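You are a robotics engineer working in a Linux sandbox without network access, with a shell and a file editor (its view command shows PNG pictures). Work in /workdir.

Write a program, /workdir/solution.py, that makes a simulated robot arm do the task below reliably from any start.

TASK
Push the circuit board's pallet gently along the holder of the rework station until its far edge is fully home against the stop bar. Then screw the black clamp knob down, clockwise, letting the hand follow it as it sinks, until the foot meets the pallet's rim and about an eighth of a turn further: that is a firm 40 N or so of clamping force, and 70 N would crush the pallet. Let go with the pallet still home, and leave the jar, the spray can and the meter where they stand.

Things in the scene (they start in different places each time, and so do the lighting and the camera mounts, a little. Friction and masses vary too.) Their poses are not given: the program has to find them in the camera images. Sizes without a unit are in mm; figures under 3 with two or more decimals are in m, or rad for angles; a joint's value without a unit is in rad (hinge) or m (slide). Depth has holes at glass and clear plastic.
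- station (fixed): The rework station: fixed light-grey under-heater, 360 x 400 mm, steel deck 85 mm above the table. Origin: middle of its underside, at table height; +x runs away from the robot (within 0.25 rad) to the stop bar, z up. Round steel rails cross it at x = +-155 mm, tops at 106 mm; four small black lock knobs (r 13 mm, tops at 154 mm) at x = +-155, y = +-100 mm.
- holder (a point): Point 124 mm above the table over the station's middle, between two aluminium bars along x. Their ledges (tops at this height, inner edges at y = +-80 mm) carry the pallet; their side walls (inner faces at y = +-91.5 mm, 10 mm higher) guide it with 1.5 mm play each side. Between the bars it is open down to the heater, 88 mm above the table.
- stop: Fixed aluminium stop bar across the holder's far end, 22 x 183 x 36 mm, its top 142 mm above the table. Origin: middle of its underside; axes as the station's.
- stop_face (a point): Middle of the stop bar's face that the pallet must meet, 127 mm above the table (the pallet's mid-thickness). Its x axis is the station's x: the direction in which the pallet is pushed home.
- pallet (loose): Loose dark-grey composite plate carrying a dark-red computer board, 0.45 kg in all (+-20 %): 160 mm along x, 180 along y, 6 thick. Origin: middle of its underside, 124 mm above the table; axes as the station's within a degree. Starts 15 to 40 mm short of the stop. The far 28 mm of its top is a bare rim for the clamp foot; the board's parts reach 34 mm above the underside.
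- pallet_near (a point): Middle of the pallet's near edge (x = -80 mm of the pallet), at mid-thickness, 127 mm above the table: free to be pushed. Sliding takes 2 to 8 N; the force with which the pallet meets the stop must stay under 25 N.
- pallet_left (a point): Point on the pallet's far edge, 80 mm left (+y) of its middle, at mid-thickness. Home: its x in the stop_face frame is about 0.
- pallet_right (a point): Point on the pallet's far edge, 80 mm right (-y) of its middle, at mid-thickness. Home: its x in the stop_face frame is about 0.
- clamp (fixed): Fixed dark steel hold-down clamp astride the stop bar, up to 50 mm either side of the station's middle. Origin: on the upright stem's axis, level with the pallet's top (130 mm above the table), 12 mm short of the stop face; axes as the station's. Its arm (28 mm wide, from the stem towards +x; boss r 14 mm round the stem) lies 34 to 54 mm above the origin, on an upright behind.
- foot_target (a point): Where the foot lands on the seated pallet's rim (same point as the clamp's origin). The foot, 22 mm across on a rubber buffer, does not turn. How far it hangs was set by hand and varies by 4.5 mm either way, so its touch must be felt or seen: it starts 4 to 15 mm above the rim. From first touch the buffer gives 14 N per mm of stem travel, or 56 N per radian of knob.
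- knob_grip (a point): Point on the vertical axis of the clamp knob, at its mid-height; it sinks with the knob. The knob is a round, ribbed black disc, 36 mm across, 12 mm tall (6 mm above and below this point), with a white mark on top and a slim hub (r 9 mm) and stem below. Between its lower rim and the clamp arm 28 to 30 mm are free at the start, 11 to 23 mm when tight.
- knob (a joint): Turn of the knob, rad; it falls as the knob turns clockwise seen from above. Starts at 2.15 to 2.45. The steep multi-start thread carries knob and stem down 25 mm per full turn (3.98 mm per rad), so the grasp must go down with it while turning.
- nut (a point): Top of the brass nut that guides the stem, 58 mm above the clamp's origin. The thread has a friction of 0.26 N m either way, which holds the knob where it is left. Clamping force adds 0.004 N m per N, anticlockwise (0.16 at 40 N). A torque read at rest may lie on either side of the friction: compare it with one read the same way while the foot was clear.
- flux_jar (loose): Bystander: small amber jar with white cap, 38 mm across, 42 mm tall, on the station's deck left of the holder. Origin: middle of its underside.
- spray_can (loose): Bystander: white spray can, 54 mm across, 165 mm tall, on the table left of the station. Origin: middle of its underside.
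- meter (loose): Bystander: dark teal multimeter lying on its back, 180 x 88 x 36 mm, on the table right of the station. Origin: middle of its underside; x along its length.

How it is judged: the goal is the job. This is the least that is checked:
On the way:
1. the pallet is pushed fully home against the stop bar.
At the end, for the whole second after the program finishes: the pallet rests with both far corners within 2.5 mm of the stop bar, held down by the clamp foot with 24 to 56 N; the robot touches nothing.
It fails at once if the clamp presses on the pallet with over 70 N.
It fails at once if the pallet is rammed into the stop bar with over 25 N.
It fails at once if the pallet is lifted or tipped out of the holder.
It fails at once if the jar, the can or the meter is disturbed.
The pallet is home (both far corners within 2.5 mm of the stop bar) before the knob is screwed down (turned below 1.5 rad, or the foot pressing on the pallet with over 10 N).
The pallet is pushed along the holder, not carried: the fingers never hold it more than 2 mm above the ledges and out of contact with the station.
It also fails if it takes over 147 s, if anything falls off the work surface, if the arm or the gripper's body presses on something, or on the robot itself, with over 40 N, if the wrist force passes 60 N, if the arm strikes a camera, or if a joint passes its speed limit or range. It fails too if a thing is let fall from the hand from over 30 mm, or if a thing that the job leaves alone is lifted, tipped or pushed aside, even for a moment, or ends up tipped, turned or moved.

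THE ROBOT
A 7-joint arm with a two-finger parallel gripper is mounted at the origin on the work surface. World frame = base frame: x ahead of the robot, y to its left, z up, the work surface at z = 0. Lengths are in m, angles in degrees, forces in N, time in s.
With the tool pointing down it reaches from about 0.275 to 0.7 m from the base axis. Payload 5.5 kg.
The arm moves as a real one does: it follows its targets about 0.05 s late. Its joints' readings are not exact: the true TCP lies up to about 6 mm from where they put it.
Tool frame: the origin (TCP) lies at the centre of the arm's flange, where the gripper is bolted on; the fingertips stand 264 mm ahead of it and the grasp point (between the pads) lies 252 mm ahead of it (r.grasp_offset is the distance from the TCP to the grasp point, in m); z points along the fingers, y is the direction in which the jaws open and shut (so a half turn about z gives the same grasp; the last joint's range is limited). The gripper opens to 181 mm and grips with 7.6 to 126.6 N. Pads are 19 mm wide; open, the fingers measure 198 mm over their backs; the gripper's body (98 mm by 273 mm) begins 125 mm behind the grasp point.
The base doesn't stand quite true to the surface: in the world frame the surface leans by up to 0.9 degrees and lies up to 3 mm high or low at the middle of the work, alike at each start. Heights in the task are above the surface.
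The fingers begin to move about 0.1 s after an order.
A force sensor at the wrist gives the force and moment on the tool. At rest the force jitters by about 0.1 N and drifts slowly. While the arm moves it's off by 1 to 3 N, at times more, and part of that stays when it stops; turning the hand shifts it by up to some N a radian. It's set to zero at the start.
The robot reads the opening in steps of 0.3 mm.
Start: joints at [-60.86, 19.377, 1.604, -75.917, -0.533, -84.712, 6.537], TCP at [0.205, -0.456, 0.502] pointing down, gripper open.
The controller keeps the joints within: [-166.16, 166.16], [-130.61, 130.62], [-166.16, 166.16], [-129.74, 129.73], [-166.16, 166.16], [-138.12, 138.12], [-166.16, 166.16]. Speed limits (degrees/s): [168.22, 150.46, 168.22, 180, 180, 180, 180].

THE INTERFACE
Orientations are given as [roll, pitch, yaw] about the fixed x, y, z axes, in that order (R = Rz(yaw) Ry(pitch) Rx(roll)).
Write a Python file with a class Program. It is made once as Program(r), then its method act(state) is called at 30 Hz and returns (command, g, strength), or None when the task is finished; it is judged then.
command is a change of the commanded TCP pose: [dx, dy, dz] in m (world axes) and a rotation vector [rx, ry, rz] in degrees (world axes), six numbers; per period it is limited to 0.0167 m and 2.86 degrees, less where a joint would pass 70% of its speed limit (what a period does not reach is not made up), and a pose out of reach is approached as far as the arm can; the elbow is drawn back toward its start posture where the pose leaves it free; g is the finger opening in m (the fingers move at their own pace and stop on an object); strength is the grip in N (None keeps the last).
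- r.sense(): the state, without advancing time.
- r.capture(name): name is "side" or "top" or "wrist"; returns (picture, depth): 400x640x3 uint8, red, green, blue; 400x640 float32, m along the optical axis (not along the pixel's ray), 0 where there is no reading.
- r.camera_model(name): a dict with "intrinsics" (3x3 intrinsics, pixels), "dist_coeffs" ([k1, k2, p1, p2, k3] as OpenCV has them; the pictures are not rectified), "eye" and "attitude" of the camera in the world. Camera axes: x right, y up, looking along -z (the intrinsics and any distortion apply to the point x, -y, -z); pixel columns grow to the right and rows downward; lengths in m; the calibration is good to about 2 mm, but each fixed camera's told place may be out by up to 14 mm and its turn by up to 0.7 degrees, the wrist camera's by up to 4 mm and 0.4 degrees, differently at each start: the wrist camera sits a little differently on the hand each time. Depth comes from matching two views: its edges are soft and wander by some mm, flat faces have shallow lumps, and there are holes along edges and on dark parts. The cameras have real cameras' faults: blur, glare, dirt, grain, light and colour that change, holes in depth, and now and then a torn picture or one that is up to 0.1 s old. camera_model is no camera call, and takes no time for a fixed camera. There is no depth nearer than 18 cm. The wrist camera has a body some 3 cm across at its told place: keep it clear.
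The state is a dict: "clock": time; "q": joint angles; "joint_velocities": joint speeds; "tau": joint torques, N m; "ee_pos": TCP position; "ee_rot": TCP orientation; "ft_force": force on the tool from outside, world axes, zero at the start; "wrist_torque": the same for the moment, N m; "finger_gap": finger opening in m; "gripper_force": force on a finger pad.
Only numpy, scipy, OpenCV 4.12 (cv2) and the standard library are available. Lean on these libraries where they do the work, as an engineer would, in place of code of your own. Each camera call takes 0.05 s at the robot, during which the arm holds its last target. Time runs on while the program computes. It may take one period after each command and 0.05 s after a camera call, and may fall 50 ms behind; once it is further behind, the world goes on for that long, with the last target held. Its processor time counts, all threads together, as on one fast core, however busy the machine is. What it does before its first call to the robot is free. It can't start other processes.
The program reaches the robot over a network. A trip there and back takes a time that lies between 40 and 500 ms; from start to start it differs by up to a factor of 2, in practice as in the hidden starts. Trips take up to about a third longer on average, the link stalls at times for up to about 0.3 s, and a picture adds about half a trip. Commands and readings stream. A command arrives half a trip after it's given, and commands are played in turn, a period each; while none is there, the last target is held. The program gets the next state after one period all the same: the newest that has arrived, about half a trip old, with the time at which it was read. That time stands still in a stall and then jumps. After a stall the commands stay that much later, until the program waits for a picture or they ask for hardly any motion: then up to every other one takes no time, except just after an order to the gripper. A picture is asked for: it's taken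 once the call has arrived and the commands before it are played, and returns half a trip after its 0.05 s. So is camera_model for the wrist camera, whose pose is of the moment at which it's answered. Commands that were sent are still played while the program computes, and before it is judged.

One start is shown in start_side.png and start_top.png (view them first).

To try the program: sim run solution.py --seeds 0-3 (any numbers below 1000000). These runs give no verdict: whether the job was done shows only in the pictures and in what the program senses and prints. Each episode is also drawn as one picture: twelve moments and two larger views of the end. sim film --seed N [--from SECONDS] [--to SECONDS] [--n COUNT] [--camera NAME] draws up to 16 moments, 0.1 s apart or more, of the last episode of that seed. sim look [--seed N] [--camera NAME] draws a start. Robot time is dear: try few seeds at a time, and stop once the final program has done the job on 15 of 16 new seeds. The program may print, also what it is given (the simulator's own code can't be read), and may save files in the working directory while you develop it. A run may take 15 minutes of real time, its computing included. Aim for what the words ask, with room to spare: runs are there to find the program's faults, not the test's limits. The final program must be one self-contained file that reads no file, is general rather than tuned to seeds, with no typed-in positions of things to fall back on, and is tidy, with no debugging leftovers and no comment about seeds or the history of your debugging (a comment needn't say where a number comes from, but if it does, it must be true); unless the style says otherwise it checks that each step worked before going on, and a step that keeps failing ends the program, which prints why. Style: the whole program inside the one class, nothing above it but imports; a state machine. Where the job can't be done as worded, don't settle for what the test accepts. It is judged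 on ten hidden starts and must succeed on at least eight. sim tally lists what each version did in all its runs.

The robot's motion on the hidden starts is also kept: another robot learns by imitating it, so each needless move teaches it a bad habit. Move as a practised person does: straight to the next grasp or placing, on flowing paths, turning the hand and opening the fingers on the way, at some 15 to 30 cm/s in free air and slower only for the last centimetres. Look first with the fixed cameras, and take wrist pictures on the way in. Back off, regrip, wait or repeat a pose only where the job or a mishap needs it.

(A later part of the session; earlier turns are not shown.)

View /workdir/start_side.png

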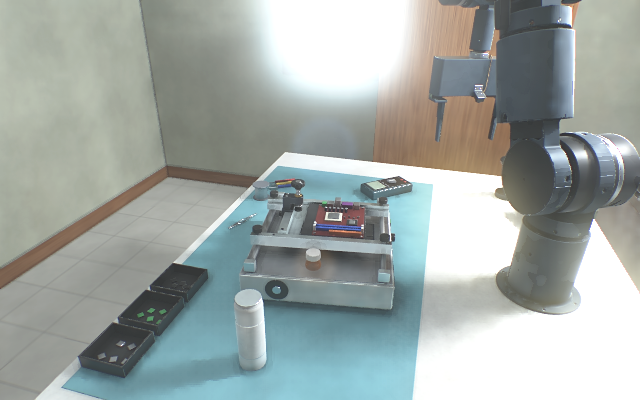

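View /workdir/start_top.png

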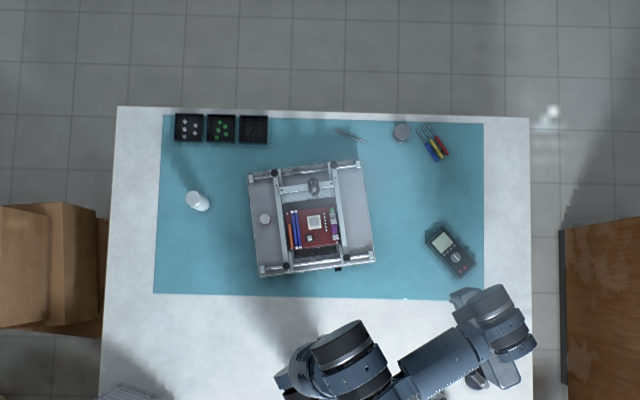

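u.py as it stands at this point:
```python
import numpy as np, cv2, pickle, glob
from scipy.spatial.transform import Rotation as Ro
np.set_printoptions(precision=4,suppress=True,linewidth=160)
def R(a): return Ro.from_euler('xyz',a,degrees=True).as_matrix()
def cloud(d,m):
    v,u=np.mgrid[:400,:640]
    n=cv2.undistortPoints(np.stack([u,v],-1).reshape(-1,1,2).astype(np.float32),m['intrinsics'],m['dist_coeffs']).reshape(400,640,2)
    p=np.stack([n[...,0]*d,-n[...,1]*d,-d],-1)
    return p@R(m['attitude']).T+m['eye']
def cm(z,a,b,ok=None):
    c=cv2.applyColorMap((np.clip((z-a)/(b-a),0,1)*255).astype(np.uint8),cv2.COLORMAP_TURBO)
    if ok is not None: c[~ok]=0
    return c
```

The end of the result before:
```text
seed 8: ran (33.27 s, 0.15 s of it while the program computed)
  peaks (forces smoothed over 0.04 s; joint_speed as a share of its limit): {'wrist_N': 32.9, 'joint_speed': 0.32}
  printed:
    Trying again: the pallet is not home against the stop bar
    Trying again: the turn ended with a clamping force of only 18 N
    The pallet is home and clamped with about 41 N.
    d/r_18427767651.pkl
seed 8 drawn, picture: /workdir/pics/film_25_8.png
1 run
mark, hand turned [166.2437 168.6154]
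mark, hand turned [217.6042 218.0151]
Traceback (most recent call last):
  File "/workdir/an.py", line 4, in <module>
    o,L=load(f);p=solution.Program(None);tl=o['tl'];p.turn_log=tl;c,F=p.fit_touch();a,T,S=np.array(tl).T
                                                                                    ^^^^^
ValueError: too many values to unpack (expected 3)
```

```bash
cd /workdir; sed -i '/print("DBG/d' solution.py; cat solution.py; sim run solution.py --seeds 100-107
```

```text
from collections import Counter

import cv2
import numpy as np
from scipy import ndimage
from scipy.interpolate import BSpline
from scipy.optimize import least_squares
from scipy.spatial.transform import Rotation
from scipy.special import expit


class Program:
    """Pushes the pallet home and screws the clamp down on it.

    States: survey > approach > push > reach_knob > sight_knob > descend > grasp > screw > release > withdraw.
    Each state is a generator that yields one command per period and returns the next state's name.
    Lengths are in m, the hand's yaw in degrees, the knob's clockwise turn in rad.
    """

    class Failed(Exception):
        """A step did not work; the message says why."""

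    DT = 1 / 30
    UP = np.array([0.0, 0.0, 1.0])
    TRIES = 3
    ACCELERATION = 0.4  # m/s^2
    YAW_SPEED = 75  # degrees/s

    # Hand
    TIP = 0.264
    PAD_HALF_WIDTH = 0.0095
    FINGER_THICKNESS = 0.0085
    SOFT_GRIP = 7.6  # N; a finger loaded on its back gives way at twice this
    FIRM_GRIP = 65.0  # N

    # Station, in its own frame
    STOP_X = 0.080
    KNOB_TO_STOP = 0.012
    KNOB_TOP = 0.226
    KNOB_WIDTH = 0.036
    PALLET_LENGTH = 0.160
    PALLET_TOP = 0.130

    # Pushing
    PUSH_HEIGHT = 0.118  # of the fingertips: below the pallet, above the rail
    PUSH_OPENING = 0.020
    PUSH_OVERTRAVEL = 0.0045

    # Clamping
    KNOB_OPENING = 0.060
    HOVER = 0.012  # fingertips above the knob's top for the last look
    GRASP_DEPTH = 0.016  # fingertips below the knob's top
    GRASP_TRIM = 0.001  # towards the camera: centres the knob across the pads
    LEAD = 0.025 / (2 * np.pi)  # m/rad, and so N m per N along the stem
    THREAD_FRICTION = 0.26  # N m
    BUFFER_RATE = 56.0  # N/rad
    CLAMP_FORCE = 40.0  # N
    SQUEEZE = 0.75  # rad past the foot's touch, at which the fingers are told to open
    TURN_SPEED = 0.47  # rad/s
    MAX_TURN = 4.9  # rad
    MAX_LOAD = 48.0  # N at the wrist, at which the hand lets go
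    GIVE = np.array([1e-4, 1e-4, 3e-5])  # m/s per N with which the hand yields to the knob

    def __init__(self, r):
        self.r = r
        self.state, self.steps = "survey", self.survey()
        self.setbacks = Counter()
        self.now = None  # newest reading
        self.tip = self.yaw = None  # commanded pose of the fingertips
        self.opening, self.strength = self.PUSH_OPENING, self.SOFT_GRIP
        self.lens = self.rays = self.mount = self.mount_axes = None  # wrist camera
        self.origin = self.axes = None  # station frame
        self.knob = None  # middle of the knob's top
        self.gap = None  # between pallet and stop bar
        self.felt_home = False
        self.free_air = []  # wrist sensor readings with nothing touched
        self.bias = None  # wrist sensor offset as a function of yaw
        self.unturned_yaw = None  # the hand's yaw that stands for no turn of the knob
        self.turn_rate = 0.0
        self.turn_log = []  # (turn, thread torque, force along the jaws, which grasp)
        self.latest_touch = np.inf  # once the touch is certain, a regrip cannot move it later

    def act(self, state):
        self.now = state
        if self.bias is None and state["gripper_force"] < 0.1:
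            self.free_air.append(np.r_[self.yaw_terms(), state["ft_force"], state["wrist_torque"]])
        while self.state is not None:
            try:
                return next(self.steps)
            except StopIteration as finished:
                self.state = finished.value
                self.steps = self.state and getattr(self, self.state)()
            except self.Failed as why:
                print(f"Giving up in state '{self.state}': {why}")
                self.state = None
        return None

    def setback(self, why):
        """Count a failure of the present state, and give up if it keeps failing."""
        self.setbacks[self.state] += 1
        if self.setbacks[self.state] >= self.TRIES:
            raise self.Failed(why)
        print(f"Trying again: {why}")

    # ---------------------------------------------------------------- states

    def survey(self):
        """Find the station roughly, and the wrist camera's true place on the hand."""
        self.tip, self.yaw = self.measured_tip(), self.now["ee_rot"][2]
        self.look(self.find_station)
        self.look(self.calibrate_wrist_camera)
        yield from self.hold(1)
        return "approach"

    def approach(self):
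        """Come over the holder with the jaws lined up along it, and measure it from there."""
        self.opening, self.strength = self.PUSH_OPENING, self.SOFT_GRIP
        yield from self.glide([self.world([-0.085, -0.023, 0.30])], self.heading() + 90, 0.30)
        yield from self.hold(4)
        self.look(self.measure_station)
        return "push"

    def push(self):
        """Slide the pallet with the back of a weakly held finger, which caps the force at the stop."""
        along = self.axes[:, 0]
        home = self.STOP_X - self.PALLET_LENGTH - self.PUSH_OPENING / 2 - self.FINGER_THICKNESS
        touch, z = home - self.gap, self.PUSH_HEIGHT
        way = [[touch - 0.016, 0, 0.23], [touch - 0.016, 0, z + 0.025], [touch - 0.014, 0, z], [touch - 0.004, 0, z]]
        yield from self.glide(self.world(way), self.heading() + 90, 0.22, end_speed=0.03)
        self.felt_home = False
        for end in home + self.PUSH_OVERTRAVEL * np.array([1, 2]):
            while (x := self.local(self.tip)[0]) < end and not self.finger_blocked():
                yield self.step(along * self.DT * np.clip(3 * (home - x), 0.008, 0.03))
            if (yield from self.wait_for(self.finger_blocked, 1.2)):
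                given_way = (self.PUSH_OPENING - self.now["finger_gap"]) / 2
                self.felt_home = self.local(self.measured_tip())[0] - given_way > home - 0.0035
                break
        return "reach_knob"

    def reach_knob(self):
        """Leave the pallet level, then arc over to the knob, winding the wrist up for the whole turn."""
        back = self.tip - 0.016 * self.axes[:, 0]
        over = self.knob + self.HOVER * self.UP
        crest = np.r_[back[:2], over[2] + 0.012]
        yaw = np.degrees(np.arctan2(over[1], over[0])) + 135
        for command in self.glide([back, back + 0.025 * self.UP, crest, over], yaw, 0.25, turn_from=0.2):
            if self.tip[2] > back[2] + 0.06:
                self.opening = self.KNOB_OPENING
            yield command
        return "sight_knob"

    def sight_knob(self):
        """Measure the knob from just above it, and see that the pallet is home."""
        yield from self.hold(4)
        self.look(self.measure_clamp)
        if not self.felt_home or self.gap > 0.003:
            self.setback("the pallet is not home against the stop bar")
            return "approach"
        return "descend"

    def descend(self):
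        """Come down round the knob, and fit the wrist sensor's offset to the readings so far."""
        to_camera = self.matrix([0, 0, self.yaw])[:, 0]
        yield from self.glide([self.knob - self.GRASP_DEPTH * self.UP + self.GRASP_TRIM * to_camera], self.yaw, 0.06)
        readings = np.array(self.free_air)
        self.bias = np.linalg.lstsq(readings[:, :3], readings[:, 3:], rcond=None)[0]
        return "grasp"

    def grasp(self):
        """Close softly, so that the pads can slip while the arm settles, and then grip."""
        self.opening, self.strength = self.KNOB_WIDTH / 2, self.SOFT_GRIP
        if (yield from self.wait_for(self.knob_held, 2.0)):
            self.strength = self.FIRM_GRIP
            yield from self.hold(2)
            return "screw"
        yield from self.open_fingers()
        yield from self.glide([self.knob + self.HOVER * self.UP], self.yaw, 0.15)
        self.setback("the fingers did not close on the knob")
        return "sight_knob"

    def screw(self):
        """Turn and sink with the knob to a set angle past the foot's touch, which the torque shows.

        Until the foot touches, the fitted touch keeps pace with the newest reading, so however
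        late the readings are, the command never runs further ahead of them than that set angle.
        """
        turn = self.turn_log[-1][0] if self.turn_log else 0.0
        self.unturned_yaw = self.yaw + np.degrees(turn)
        speed = self.TURN_SPEED / (2 if self.setbacks["release"] else 1)
        for _ in range(int(30 / self.DT)):
            self.log_turn()
            touch, clamping = self.fit_touch()
            far_enough = turn >= touch + self.SQUEEZE
            tight = clamping > (0.25 if far_enough else 1.0) * self.CLAMP_FORCE
            force = self.wrench()[:3]
            if tight or turn > self.MAX_TURN or np.linalg.norm(force) > self.MAX_LOAD:
                break
            self.turn_rate = 0.0 if far_enough else min(speed, self.turn_rate + 3.0 * self.DT)
            turn += self.turn_rate * self.DT
            yield self.helix_step(self.turn_rate, force)
        return "release"

    def release(self):
        """Open as the turn runs out, and judge the clamping force from the last readings."""
        self.opening = self.KNOB_OPENING
        for share in (1.0, 0.8, 0.6, 0.4, 0.2):
            self.log_turn()
            yield self.helix_step(share * self.turn_rate, np.zeros(3))
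        self.turn_rate = 0.0
        for command in self.open_fingers():
            self.log_turn()
            yield command
        clamping = self.clamping_force()
        if clamping < self.CLAMP_FORCE - 10:
            if clamping > 0.3 * self.CLAMP_FORCE:
                self.latest_touch, _ = self.fit_touch()
            self.setback(f"the turn ended with a clamping force of only {clamping:.0f} N")
            return "grasp"
        return "withdraw"

    def withdraw(self):
        """Rise clear of the knob and report."""
        yield from self.glide([self.tip + 0.04 * self.UP], self.yaw, 0.15)
        clamping = self.clamping_force()
        if clamping > self.CLAMP_FORCE + 14:
            raise self.Failed(f"the clamp is too tight, at about {clamping:.0f} N")
        print(f"The pallet is home and clamped with about {clamping:.0f} N.")
        return None

    # ---------------------------------------------------------------- motion

    def step(self, shift, turn=0.0):
        """One period's command: shift the fingertips and turn the hand about the vertical."""
        self.tip = self.tip + shift
        self.yaw += turn
        return np.r_[shift, 0.0, 0.0, turn], self.opening, self.strength

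    def helix_step(self, rate, force):
        """One period of turning clockwise and sinking with the thread, yielding a little to the force."""
        sink = self.LEAD * rate * self.axes[:, 2]
        return self.step((self.GIVE * force - sink) * self.DT, -np.degrees(rate * self.DT))

    def hold(self, periods):
        for _ in range(periods):
            yield self.step(np.zeros(3))

    def wait_for(self, condition, seconds):
        """Hold still until the condition is met; returns whether it was met in time."""
        for _ in range(int(seconds / self.DT)):
            if condition():
                return True
            yield from self.hold(1)
        return False

    def open_fingers(self):
        self.opening = self.KNOB_OPENING
        if not (yield from self.wait_for(lambda: self.now["finger_gap"] > self.KNOB_WIDTH + 0.003, 3.0)):
            raise self.Failed("the fingers do not open")

    def glide(self, corners, yaw, speed, end_speed=0.0, turn_from=0.0):
        """Follow a curve that rounds the corners and ends at the last one.

        The hand turns to the yaw on the way, beginning at the share turn_from of the path.
        """
        points = np.vstack([self.tip, corners])
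        degree = min(2, len(points) - 1)
        knots = np.r_[[0] * degree, np.linspace(0, 1, len(points) - degree + 1), [1] * degree]
        curve = BSpline(knots, points, degree)
        u = (1 - np.cos(np.linspace(0, np.pi, 300))) / 2
        s = np.r_[0, np.cumsum(np.linalg.norm(np.diff(curve(u), axis=0), axis=1))]
        bend = np.linalg.norm(np.cross(curve(u, 1), curve(u, 2)), axis=1) / np.linalg.norm(curve(u, 1), axis=1) ** 3
        turn = yaw - self.yaw
        speed = min(speed, self.YAW_SPEED * s[-1] * (1 - turn_from) / max(abs(turn), 1e-6))
        squared = np.minimum(speed ** 2, self.ACCELERATION / (bend + 1e-9))
        squared[[0, -1]] = 0.0, end_speed ** 2
        gain = 2 * self.ACCELERATION * s
        squared = np.minimum.accumulate(squared - gain) + gain
        squared = np.minimum.accumulate((squared + gain)[::-1])[::-1] - gain
        v = np.sqrt(squared.clip(0))
        t = np.r_[0, np.cumsum(2 * np.diff(s) / (v[1:] + v[:-1]))]
        yaws = self.yaw + turn * np.clip((s / s[-1] - turn_from) / (1 - turn_from), 0, 1)
        for moment in np.linspace(0, t[-1], int(t[-1] / self.DT) + 2)[1:]:
            yield self.step(curve(np.interp(moment, t, u)) - self.tip, np.interp(moment, t, yaws) - self.yaw)

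    # ---------------------------------------------------------------- frames

    @staticmethod
    def matrix(angles):
        return Rotation.from_euler("xyz", angles, degrees=True).as_matrix()

    def world(self, points):
        return np.asarray(points) @ self.axes.T + self.origin

    def local(self, points):
        return (points - self.origin) @ self.axes

    def heading(self):
        return np.degrees(np.arctan2(self.axes[1, 0], self.axes[0, 0]))

    def measured_tip(self):
        return self.now["ee_pos"] + self.TIP * self.matrix(self.now["ee_rot"])[:, 2]

    # ----------------------------------------------------------------- touch

    def finger_blocked(self):
        return self.now["gripper_force"] > 0.8 * self.SOFT_GRIP

    def knob_held(self):
        return abs(self.now["finger_gap"] - self.KNOB_WIDTH) < 0.003 and self.finger_blocked()

    def yaw_terms(self):
        yaw = np.radians(self.now["ee_rot"][2])
        return np.array([1.0, np.cos(yaw), np.sin(yaw)])

    def wrench(self):
        """Force and moment on the tool, less the sensor's offset, which turns with the hand."""
        return np.r_[self.now["ft_force"], self.now["wrist_torque"]] - self.yaw_terms() @ self.bias

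    def log_turn(self):
        """Note the thread's torque while the knob is moving; leaning on the knob drives it too."""
        turn = np.radians(self.unturned_yaw - self.now["ee_rot"][2])
        last = self.turn_log[-1][0] if self.turn_log else 0.08
        if turn > last + 0.002 and self.now["gripper_force"] > 0.8 * self.FIRM_GRIP:
            force, moment = self.wrench().reshape(2, 3) @ self.matrix(self.now["ee_rot"])
            self.turn_log.append((turn, -moment[2] - self.LEAD * force[2], force[1], self.setbacks["release"]))

    def fit_touch(self):
        """The turn at which the foot touched, and the clamping force at the newest readings.

        The torque is fitted as friction, plus side force times each grasp's offset from the
        knob's axis, plus a ramp of the buffer's slope that begins at the touch.
        """
        if not self.turn_log:
            return 0.0, 0.0
        turn, torque, side, grasp = np.array(self.turn_log).T
        if turn[-1] < 0.6:
            return turn[-1], 0.0
        touches = np.linspace(max(0.6, turn[-1] - 1.2), min(turn[-1], self.latest_touch), 121)
        ramps = self.LEAD * self.BUFFER_RATE * np.clip(turn[:, None] - touches, 0, None)
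        sides = side[:, None] * (grasp[:, None] == np.arange(self.TRIES))
        prior = np.diag([1.0] + [10.0] * self.TRIES)  # draws the friction to its nominal value, the offsets to zero
        terms = np.vstack([np.c_[np.ones_like(side), sides], prior])
        excess = np.vstack([torque[:, None] - self.THREAD_FRICTION - ramps, np.zeros((len(prior), len(touches)))])
        misfit = excess - terms @ (np.linalg.pinv(terms) @ excess)
        best = np.argmin((misfit ** 2).sum(axis=0))
        return touches[best], (ramps[-1, best] + np.median(misfit[:len(turn), best][-7:])) / self.LEAD

    def clamping_force(self):
        """Mean of the clamping forces that the torque and the angle past the touch show."""
        if not self.turn_log:
            return 0.0
        touch, by_torque = self.fit_touch()
        return (by_torque + self.BUFFER_RATE * (self.turn_log[-1][0] - touch)) / 2

    # ---------------------------------------------------------------- vision

    def look(self, measure):
        """Take a measurement, with a fresh picture if one was unusable."""
        while True:
            try:
                return measure()
            except self.Failed as why:
                self.setback(str(why))

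    @staticmethod
    def pixel_rays(model):
        """Each pixel's ray in camera axes, scaled to unit depth."""
        pixels = np.mgrid[:640, :400].T.reshape(-1, 1, 2).astype(np.float32)
        flat = cv2.undistortPoints(pixels, model["intrinsics"], model["dist_coeffs"]).reshape(400, 640, 2)
        return np.dstack([flat[..., 0], -flat[..., 1], -np.ones((400, 640))])

    def sample(self, picture, points):
        """Values of a wrist picture at points given in camera axes."""
        (fx, _, cx), (_, fy, cy), _ = self.lens["intrinsics"]
        x, y = -points[..., 0] / points[..., 2], points[..., 1] / points[..., 2]
        stretch = 1 + self.lens["dist_coeffs"][0] * (x * x + y * y)
        return ndimage.map_coordinates(picture, [fy * y * stretch + cy, fx * x * stretch + cx], order=1, mode="nearest")

    @staticmethod
    def brightness(picture):
        return np.log(cv2.GaussianBlur(cv2.cvtColor(picture, cv2.COLOR_RGB2GRAY).astype(np.float32), (0, 0), 0.7) + 10)

    def largest_blob(self, mask, size, name):
        mask = cv2.morphologyEx(mask.astype(np.uint8), cv2.MORPH_CLOSE, np.ones((3, 3)))
        mask = cv2.morphologyEx(mask, cv2.MORPH_OPEN, np.ones((size, size)))
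        count, labels, stats, _ = cv2.connectedComponentsWithStats(mask)
        if count < 2:
            raise self.Failed(f"the {name} is not in the picture")
        return labels == 1 + np.argmax(stats[1:, cv2.CC_STAT_AREA])

    def find_station(self):
        """Rough station frame from its outline in the top camera's depth."""
        _, depth = self.r.capture("top")
        model = self.r.camera_model("top")
        cloud = (self.pixel_rays(model) * depth[..., None]) @ self.matrix(model["attitude"]).T + model["eye"]
        x, y, z = cloud.transpose(2, 0, 1)
        ahead = (depth > 0) & (x > 0.2) & (x < 0.9) & (abs(y) < 0.5)
        height = z - np.median(z[ahead])
        for band in (0.04, 0.015, 0.015):
            table = cloud[ahead & (abs(height) < band)][::7]
            a, b, c = np.linalg.lstsq(np.c_[table[:, :2], np.ones(len(table))], table[:, 2], rcond=None)[0]
            height = z - (a * x + b * y + c)
        raised = ahead & (height > 0.045) & (height < 0.27)
        outline = cloud[self.largest_blob(raised, 7, "station") & raised][:, :2]
        middle, sides, angle = cv2.minAreaRect(outline.astype(np.float32))
        if not 0.33 < min(sides) <= max(sides) < 0.45:
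            raise self.Failed("nothing of the station's size stands on the table")
        self.origin, self.axes = np.r_[middle, 0.0], self.matrix([0, 0, (angle + 45) % 90 - 45])

    def calibrate_wrist_camera(self):
        """Shift the camera's told mount until the pads' edges fall where the picture shows them."""
        picture, depth = self.r.capture("wrist")
        self.lens = self.r.camera_model("wrist")
        self.rays = self.pixel_rays(self.lens)
        hand = self.matrix(self.now["ee_rot"])
        self.mount = (self.lens["eye"] - self.now["ee_pos"]) @ hand
        self.mount_axes = hand.T @ self.matrix(self.lens["attitude"])
        jaws = np.array([-0.5, 0.5]) * self.now["finger_gap"]
        ends = [[x, y, self.TIP] for y in jaws for x in np.linspace(-0.008, 0.008, 8)]
        sides = [[-self.PAD_HALF_WIDTH, y, self.TIP - z] for y in jaws for z in np.linspace(0.002, 0.04, 10)]
        edges = np.array(ends + sides)
        outward = np.array([[0, 0, 0.0016]] * len(ends) + [[-0.0007, 0, 0]] * len(sides))
        grey = self.brightness(picture)
        for pitch, n in ((0.001, 7), (0.00025, 3)):
            mounts = self.mount + pitch * (np.indices([2 * n + 1] * 3).reshape(3, -1).T - n)
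            outside, inside = (self.sample(grey, (edges + side - mounts[:, None]) @ self.mount_axes)
                               for side in (outward, -outward))
            contrast = (outside - inside).mean(axis=1)
            self.mount = mounts[contrast.argmax()]
        x, y, z = ((self.rays * depth[..., None])[(depth > 0) & (depth < 0.3)] @ self.mount_axes.T + self.mount).T
        pads = y[(abs(x) < 0.005) & (abs(z - self.TIP + 0.024) < 0.015)]
        depth_disagrees = len(pads) > 100 and np.median(abs(abs(pads) - jaws[1])) > 0.0025
        if contrast.max() < 0.08 or depth_disagrees:
            raise self.Failed("the wrist camera does not show the fingertips clearly")

    def wrist_view(self):
        """A wrist picture as world points, their validity, and brightness as a function of place."""
        picture, depth = self.r.capture("wrist")
        self.now = self.r.sense()
        if np.linalg.norm(self.measured_tip() - self.tip) > 0.005:  # the controller cut the last move short
            self.tip = self.measured_tip()
        hand = self.matrix(self.now["ee_rot"])
        eye, axes = self.now["ee_pos"] + hand @ self.mount, hand @ self.mount_axes
        cloud = (self.rays * depth[..., None]) @ axes.T + eye
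        grey = self.brightness(picture)
        return cloud, depth > 0, lambda points: self.sample(grey, (points - eye) @ axes)

    def find_knob(self, cloud, valid, shade):
        """Middle of the knob's top: its disc in depth, then the bright hub in the picture."""
        x, y, z = self.local(cloud).transpose(2, 0, 1)
        near = valid & (abs(x - self.STOP_X + self.KNOB_TO_STOP) < 0.07) & (abs(y) < 0.11)
        near &= (z > self.KNOB_TOP - 0.028) & (z < self.KNOB_TOP + 0.016)
        if self.knob is not None:
            near &= np.hypot(cloud[..., 0] - self.knob[0], cloud[..., 1] - self.knob[1]) < 0.024
        top = cloud[self.largest_blob(near, 5, "knob") & near]
        level = np.median(top[:, 2])
        top = top[abs(top[:, 2] - level) < 0.004]
        if len(top) < 400:
            raise self.Failed("too little of the knob is seen")
        rough = np.r_[np.percentile(top[:, :2], [3, 97], axis=0).mean(axis=0), np.median(top[:, 2])]
        centres = rough + 0.00025 * np.mgrid[-20:21, -20:21, :1].reshape(3, -1).T
        angles = np.linspace(0, 2 * np.pi, 24, endpoint=False)
        ring = np.c_[np.cos(angles), np.sin(angles), 0 * angles]
        contrast = (shade(centres[:, None] + 0.006 * ring) - shade(centres[:, None] + 0.008 * ring)).mean(axis=1)
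        return centres[contrast.argmax()] if contrast.max() > 0.1 else rough

    def station_height(self, x, y):
        """The station's top surface with softened edges, as the depth camera sees it."""
        def inside(distance):
            return expit(distance / 0.001)

        across = abs(y)
        deck = 0.086 * inside(0.18 - abs(x)) * inside(0.2 - across)
        parts = [0.020 * inside(0.005 - abs(abs(x) - 0.155)) * inside(0.2 - across),  # rails
                 0.038 * inside(0.165 - abs(x)) * inside(0.015 - abs(across - 0.095)),  # ledges
                 0.048 * inside(0.165 - abs(x)) * inside(0.0085 - abs(across - 0.1)),  # side walls
                 0.068 * inside(0.013 - np.hypot(abs(x) - 0.155, across - 0.1)),  # lock knobs
                 0.056 * inside(0.011 - abs(x - self.STOP_X - 0.011)) * inside(0.0915 - across),  # stop bar
                 0.046 * inside(x + 0.108) * inside(self.STOP_X + 0.01 - x) * inside(0.1 - across)]  # pallet
        return deck + np.max(parts, axis=0)

    def measure_station(self):
        """Fit the station's frame to a wrist picture; find the knob and the pallet."""
        cloud, valid, shade = self.wrist_view()
        self.knob = None
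        self.knob = self.find_knob(cloud, valid, shade)
        self.anchor_to_knob()
        points = self.local(cloud[::5, ::5][valid[::5, ::5]])
        points = points[(abs(points[:, 0]) < 0.17) & (abs(points[:, 1]) < 0.15) & (abs(points[:, 2] - 0.12) < 0.045)]

        def misfit(pose):
            x, y, z = ((points - pose[:3]) @ Rotation.from_rotvec(pose[3:]).as_matrix()).T
            return z - self.station_height(x, y)

        guesses = [np.array([0, y, 0, 0, 0, 0]) for y in np.arange(-0.05, 0.051, 0.004)]
        guess = min(guesses, key=lambda pose: abs(misfit(pose)).mean())
        fit = least_squares(lambda change: misfit(guess + change), np.zeros(6), loss="soft_l1", f_scale=0.002,
                            x_scale=[0.003] * 3 + [0.02] * 3, max_nfev=12)
        if np.mean(abs(fit.fun) < 0.005) < 0.55:
            raise self.Failed("the wrist picture does not match the station's shape")
        pose = guess + fit.x
        self.origin, self.axes = self.world(pose[:3]), self.axes @ Rotation.from_rotvec(pose[3:]).as_matrix()
        self.anchor_to_knob()
        self.gap = self.pallet_gap(cloud[valid])

    def measure_clamp(self):
        """Find the knob and the pallet's gap again, from close by."""
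        cloud, valid, shade = self.wrist_view()
        knob = self.find_knob(cloud, valid, shade)
        self.origin = self.origin + np.r_[(knob - self.knob)[:2], 0.0]
        self.knob = knob
        self.gap = self.pallet_gap(cloud[valid])

    def anchor_to_knob(self):
        """Slide the station frame along x so that the stop face lies its known way behind the knob."""
        self.origin = self.world([self.local(self.knob)[0] + self.KNOB_TO_STOP - self.STOP_X, 0, 0])

    def pallet_gap(self, points):
        """How far the pallet is from the stop bar, by the step from the heater up to its near edge."""
        x, y, z = self.local(points).T
        raised = (x > -0.14) & (z > self.PALLET_TOP - 0.012) & (z < self.PALLET_TOP + 0.03)
        x, y = x[raised], y[raised]
        lanes = [x[abs(y - middle) < 0.004] for middle in np.linspace(-0.064, 0.064, 17)]
        gaps = np.array([self.STOP_X - self.PALLET_LENGTH - np.sort(lane)[5] for lane in lanes if len(lane) > 200])
        if len(gaps) < 8 or np.mean(abs(gaps - np.median(gaps)) < 0.003) < 0.5 or not -0.006 < np.median(gaps) < 0.05:
            raise self.Failed("the pallet's near edge is not seen clearly")
        return np.median(gaps)
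seed 100: ran (23.31 s, 0.14 s of it while the program computed)
  peaks (forces smoothed over 0.04 s; joint_speed as a share of its limit): {'wrist_N': 27.36, 'joint_speed': 0.35}
  printed:
    The pallet is home and clamped with about 42 N.
seed 101: ran (24.92 s, 0.08 s of it while the program computed)
  peaks (forces smoothed over 0.04 s; joint_speed as a share of its limit): {'wrist_N': 31.39, 'joint_speed': 0.34}
  printed:
    The pallet is home and clamped with about 42 N.
seed 102: ran (23.42 s, 0.18 s of it while the program computed)
  peaks (forces smoothed over 0.04 s; joint_speed as a share of its limit): {'wrist_N': 22.1, 'joint_speed': 0.3}
  printed:
    The pallet is home and clamped with about 39 N.
seed 103: ran (21.83 s, 0.07 s of it while the program computed)
  peaks (forces smoothed over 0.04 s; joint_speed as a share of its limit): {'wrist_N': 33.57, 'joint_speed': 0.31}
  printed:
    The pallet is home and clamped with about 38 N.
seed 104: ran (24.41 s, 0.07 s of it while the program computed)
  peaks (forces smoothed over 0.04 s; joint_speed as a share of its limit): {'wrist_N': 20.5, 'joint_speed': 0.35}
  printed:
    The pallet is home and clamped with about 39 N.
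seed 105: ran (22.2 s, 0.12 s of it while the program computed)
  peaks (forces smoothed over 0.04 s; joint_speed as a share of its limit): {'wrist_N': 28.67, 'joint_speed': 0.32}
  printed:
    The pallet is home and clamped with about 39 N.
seed 106: ran (20.47 s, 0.13 s of it while the program computed)
  peaks (forces smoothed over 0.04 s; joint_speed as a share of its limit): {'wrist_N': 29.3, 'joint_speed': 0.62}
  printed:
    The pallet is home and clamped with about 45 N.
seed 107: ran (27.23 s, 0.12 s of it while the program computed)
  peaks (forces smoothed over 0.04 s; joint_speed as a share of its limit): {'wrist_N': 32.23, 'joint_speed': 0.33}
  printed:
    The pallet is home and clamped with about 38 N.
seed 100 drawn, picture: /workdir/pics/film_33_100.png
seed 101 drawn, picture: /workdir/pics/film_33_101.png
seed 102 drawn, picture: /workdir/pics/film_33_102.png
seed 103 drawn, picture: /workdir/pics/film_33_103.png
seed 104 drawn, picture: /workdir/pics/film_33_104.png
seed 105 drawn, picture: /workdir/pics/film_33_105.png
seed 106 drawn, picture: /workdir/pics/film_33_106.png
seed 107 drawn, picture: /workdir/pics/film_33_107.png
8 run
```

```bash
cd /workdir; sim run solution.py --seeds 108-115 | grep -v drawn; python3 -c "
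from u import *
I=[cv2.resize(cv2.imread(glob.glob('pics/film_*_%d.png'%s)[0])[675:1045,:600],(480,296),interpolation=cv2.INTER_AREA) for s in range(100,116)]
cv2.imwrite('a.png',np.vstack([np.hstack(I[i:i+4]) for i in range(0,16,4)]))"; sim tally | tail -8
```

View /workdir/a.png

View /workdir/pics/film_33_106.png

```text
seed 108: ran (24.08 s, 0.18 s of it while the program computed)
  peaks (forces smoothed over 0.04 s; joint_speed as a share of its limit): {'wrist_N': 26.69, 'joint_speed': 0.33}
  printed:
    The pallet is home and clamped with about 42 N.
seed 109: ran (20.39 s, 0.08 s of it while the program computed)
  peaks (forces smoothed over 0.04 s; joint_speed as a share of its limit): {'wrist_N': 29.54, 'joint_speed': 0.33}
  printed:
    The pallet is home and clamped with about 41 N.
seed 110: ran (24.69 s, 0.18 s of it while the program computed)
  peaks (forces smoothed over 0.04 s; joint_speed as a share of its limit): {'wrist_N': 29.75, 'joint_speed': 0.35}
  printed:
    The pallet is home and clamped with about 40 N.
seed 111: ran (28.09 s, 0.18 s of it while the program computed)
  peaks (forces smoothed over 0.04 s; joint_speed as a share of its limit): {'wrist_N': 38.63, 'joint_speed': 0.3}
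  printed:
    The pallet is home and clamped with about 40 N.
seed 112: ran (21.68 s, 0.07 s of it while the program computed)
  peaks (forces smoothed over 0.04 s; joint_speed as a share of its limit): {'wrist_N': 20.31, 'joint_speed': 0.4}
  printed:
    The pallet is home and clamped with about 42 N.
seed 113: ran (20.95 s, 0.07 s of it while the program computed)
  peaks (forces smoothed over 0.04 s; joint_speed as a share of its limit): {'wrist_N': 21.03, 'joint_speed': 0.26}
  printed:
    The pallet is home and clamped with about 44 N.
seed 114: ran (22.1 s, 0.07 s of it while the program computed)
  peaks (forces smoothed over 0.04 s; joint_speed as a share of its limit): {'wrist_N': 21.57, 'joint_speed': 0.37}
  printed:
    The pallet is home and clamped with about 43 N.
seed 115: ran (21.51 s, 0.14 s of it while the program computed)
  peaks (forces smoothed over 0.04 s; joint_speed as a share of its limit): {'wrist_N': 26.55, 'joint_speed': 0.34}
  printed:
    The pallet is home and clamped with about 41 N.
8 run
version 2, probe1.py: 3 runs, on seeds 0-2; peak wrist force 3 N, highest fall 0 mm, largest shift of a thing to be left alone 0 mm
version 3, dev.py: 2 runs, on seeds 0-1; peak wrist force 28 N, highest fall 0 mm, largest shift of a thing to be left alone 0 mm
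version 4, dev.py: 4 runs, on seeds 2-5; peak wrist force 44 N, highest fall 0 mm, largest shift of a thing to be left alone 0 mm
version 5, dev.py: 6 runs, on seeds 4-9; peak wrist force 78 N, highest fall 0 mm, largest shift of a thing to be left alone 0 mm
version 6, dev.py: 2 runs, on seeds 6-7; peak wrist force 31 N, highest fall 0 mm, largest shift of a thing to be left alone 0 mm
version 7, dev2.py: 1 runs, on seeds 8; peak wrist force 53 N, highest fall 0 mm, largest shift of a thing to be left alone 0 mm
version 8, dev2.py: 1 runs, on seeds 8; peak wrist force 33 N, highest fall 0 mm, largest shift of a thing to be left alone 0 mm
version 9, solution.py as it stands: 16 runs, on seeds 100-115; peak wrist force 39 N, highest fall 0 mm, largest shift of a thing to be left alone 0 mm
```

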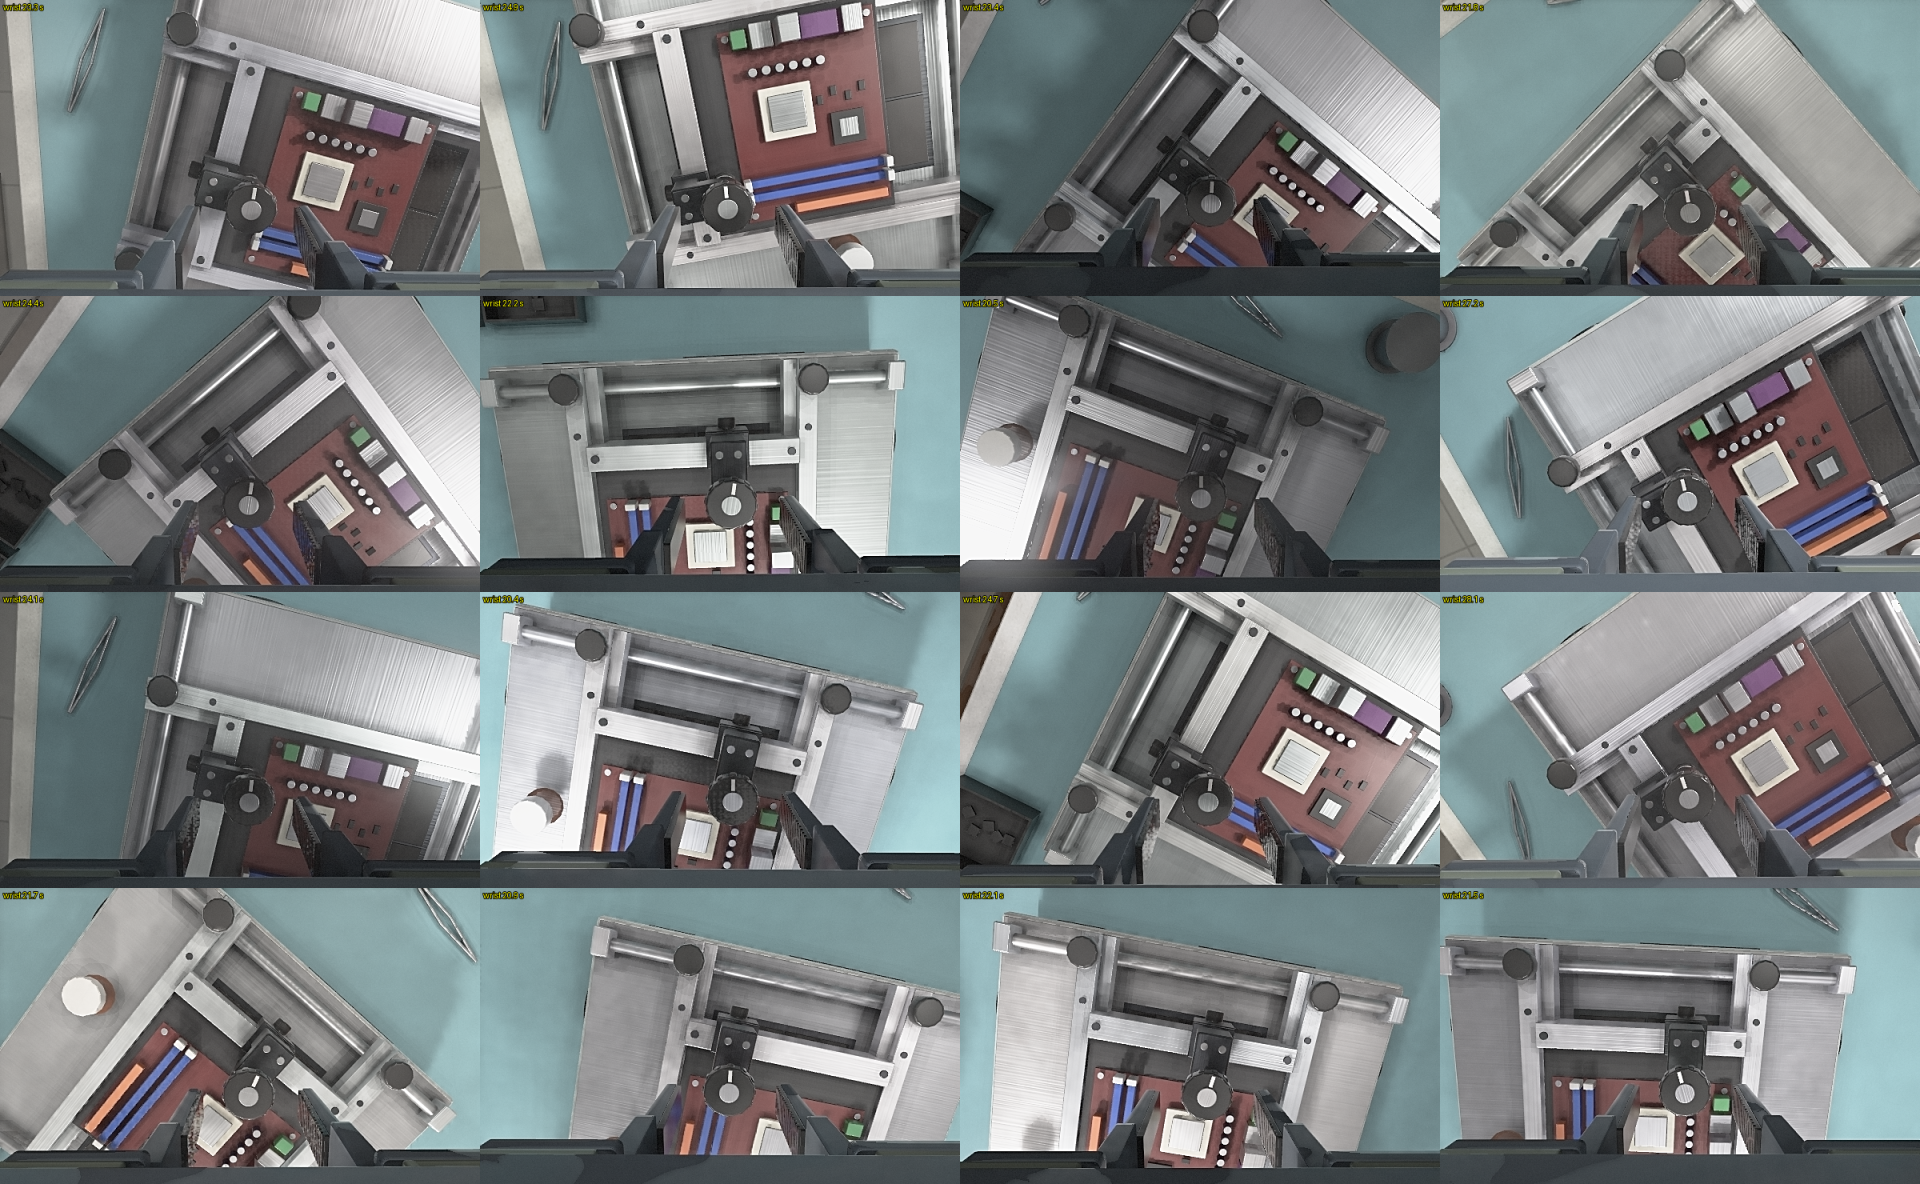

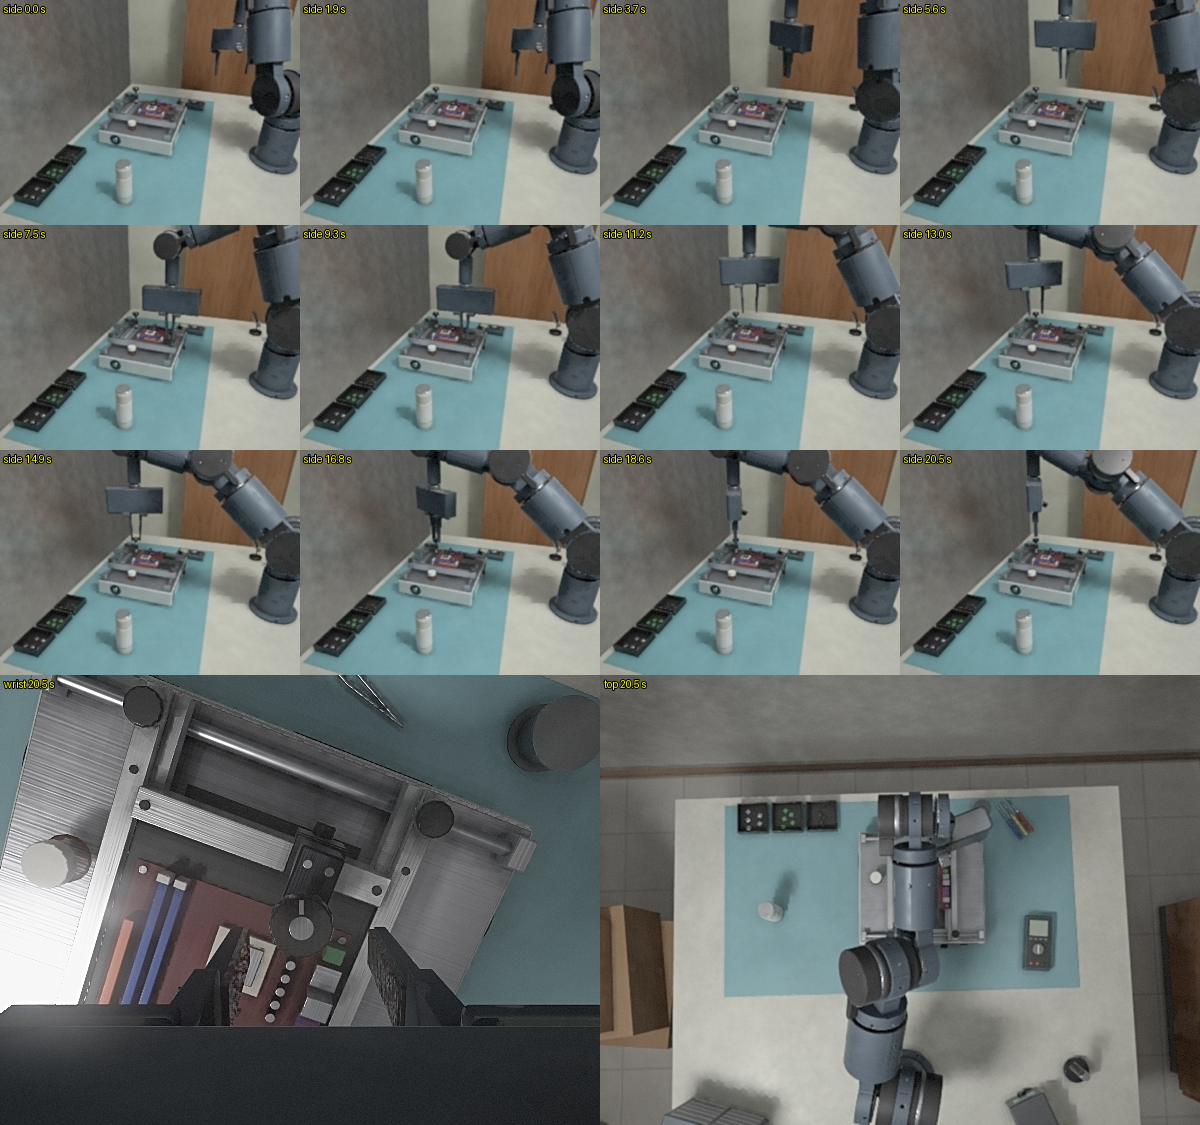

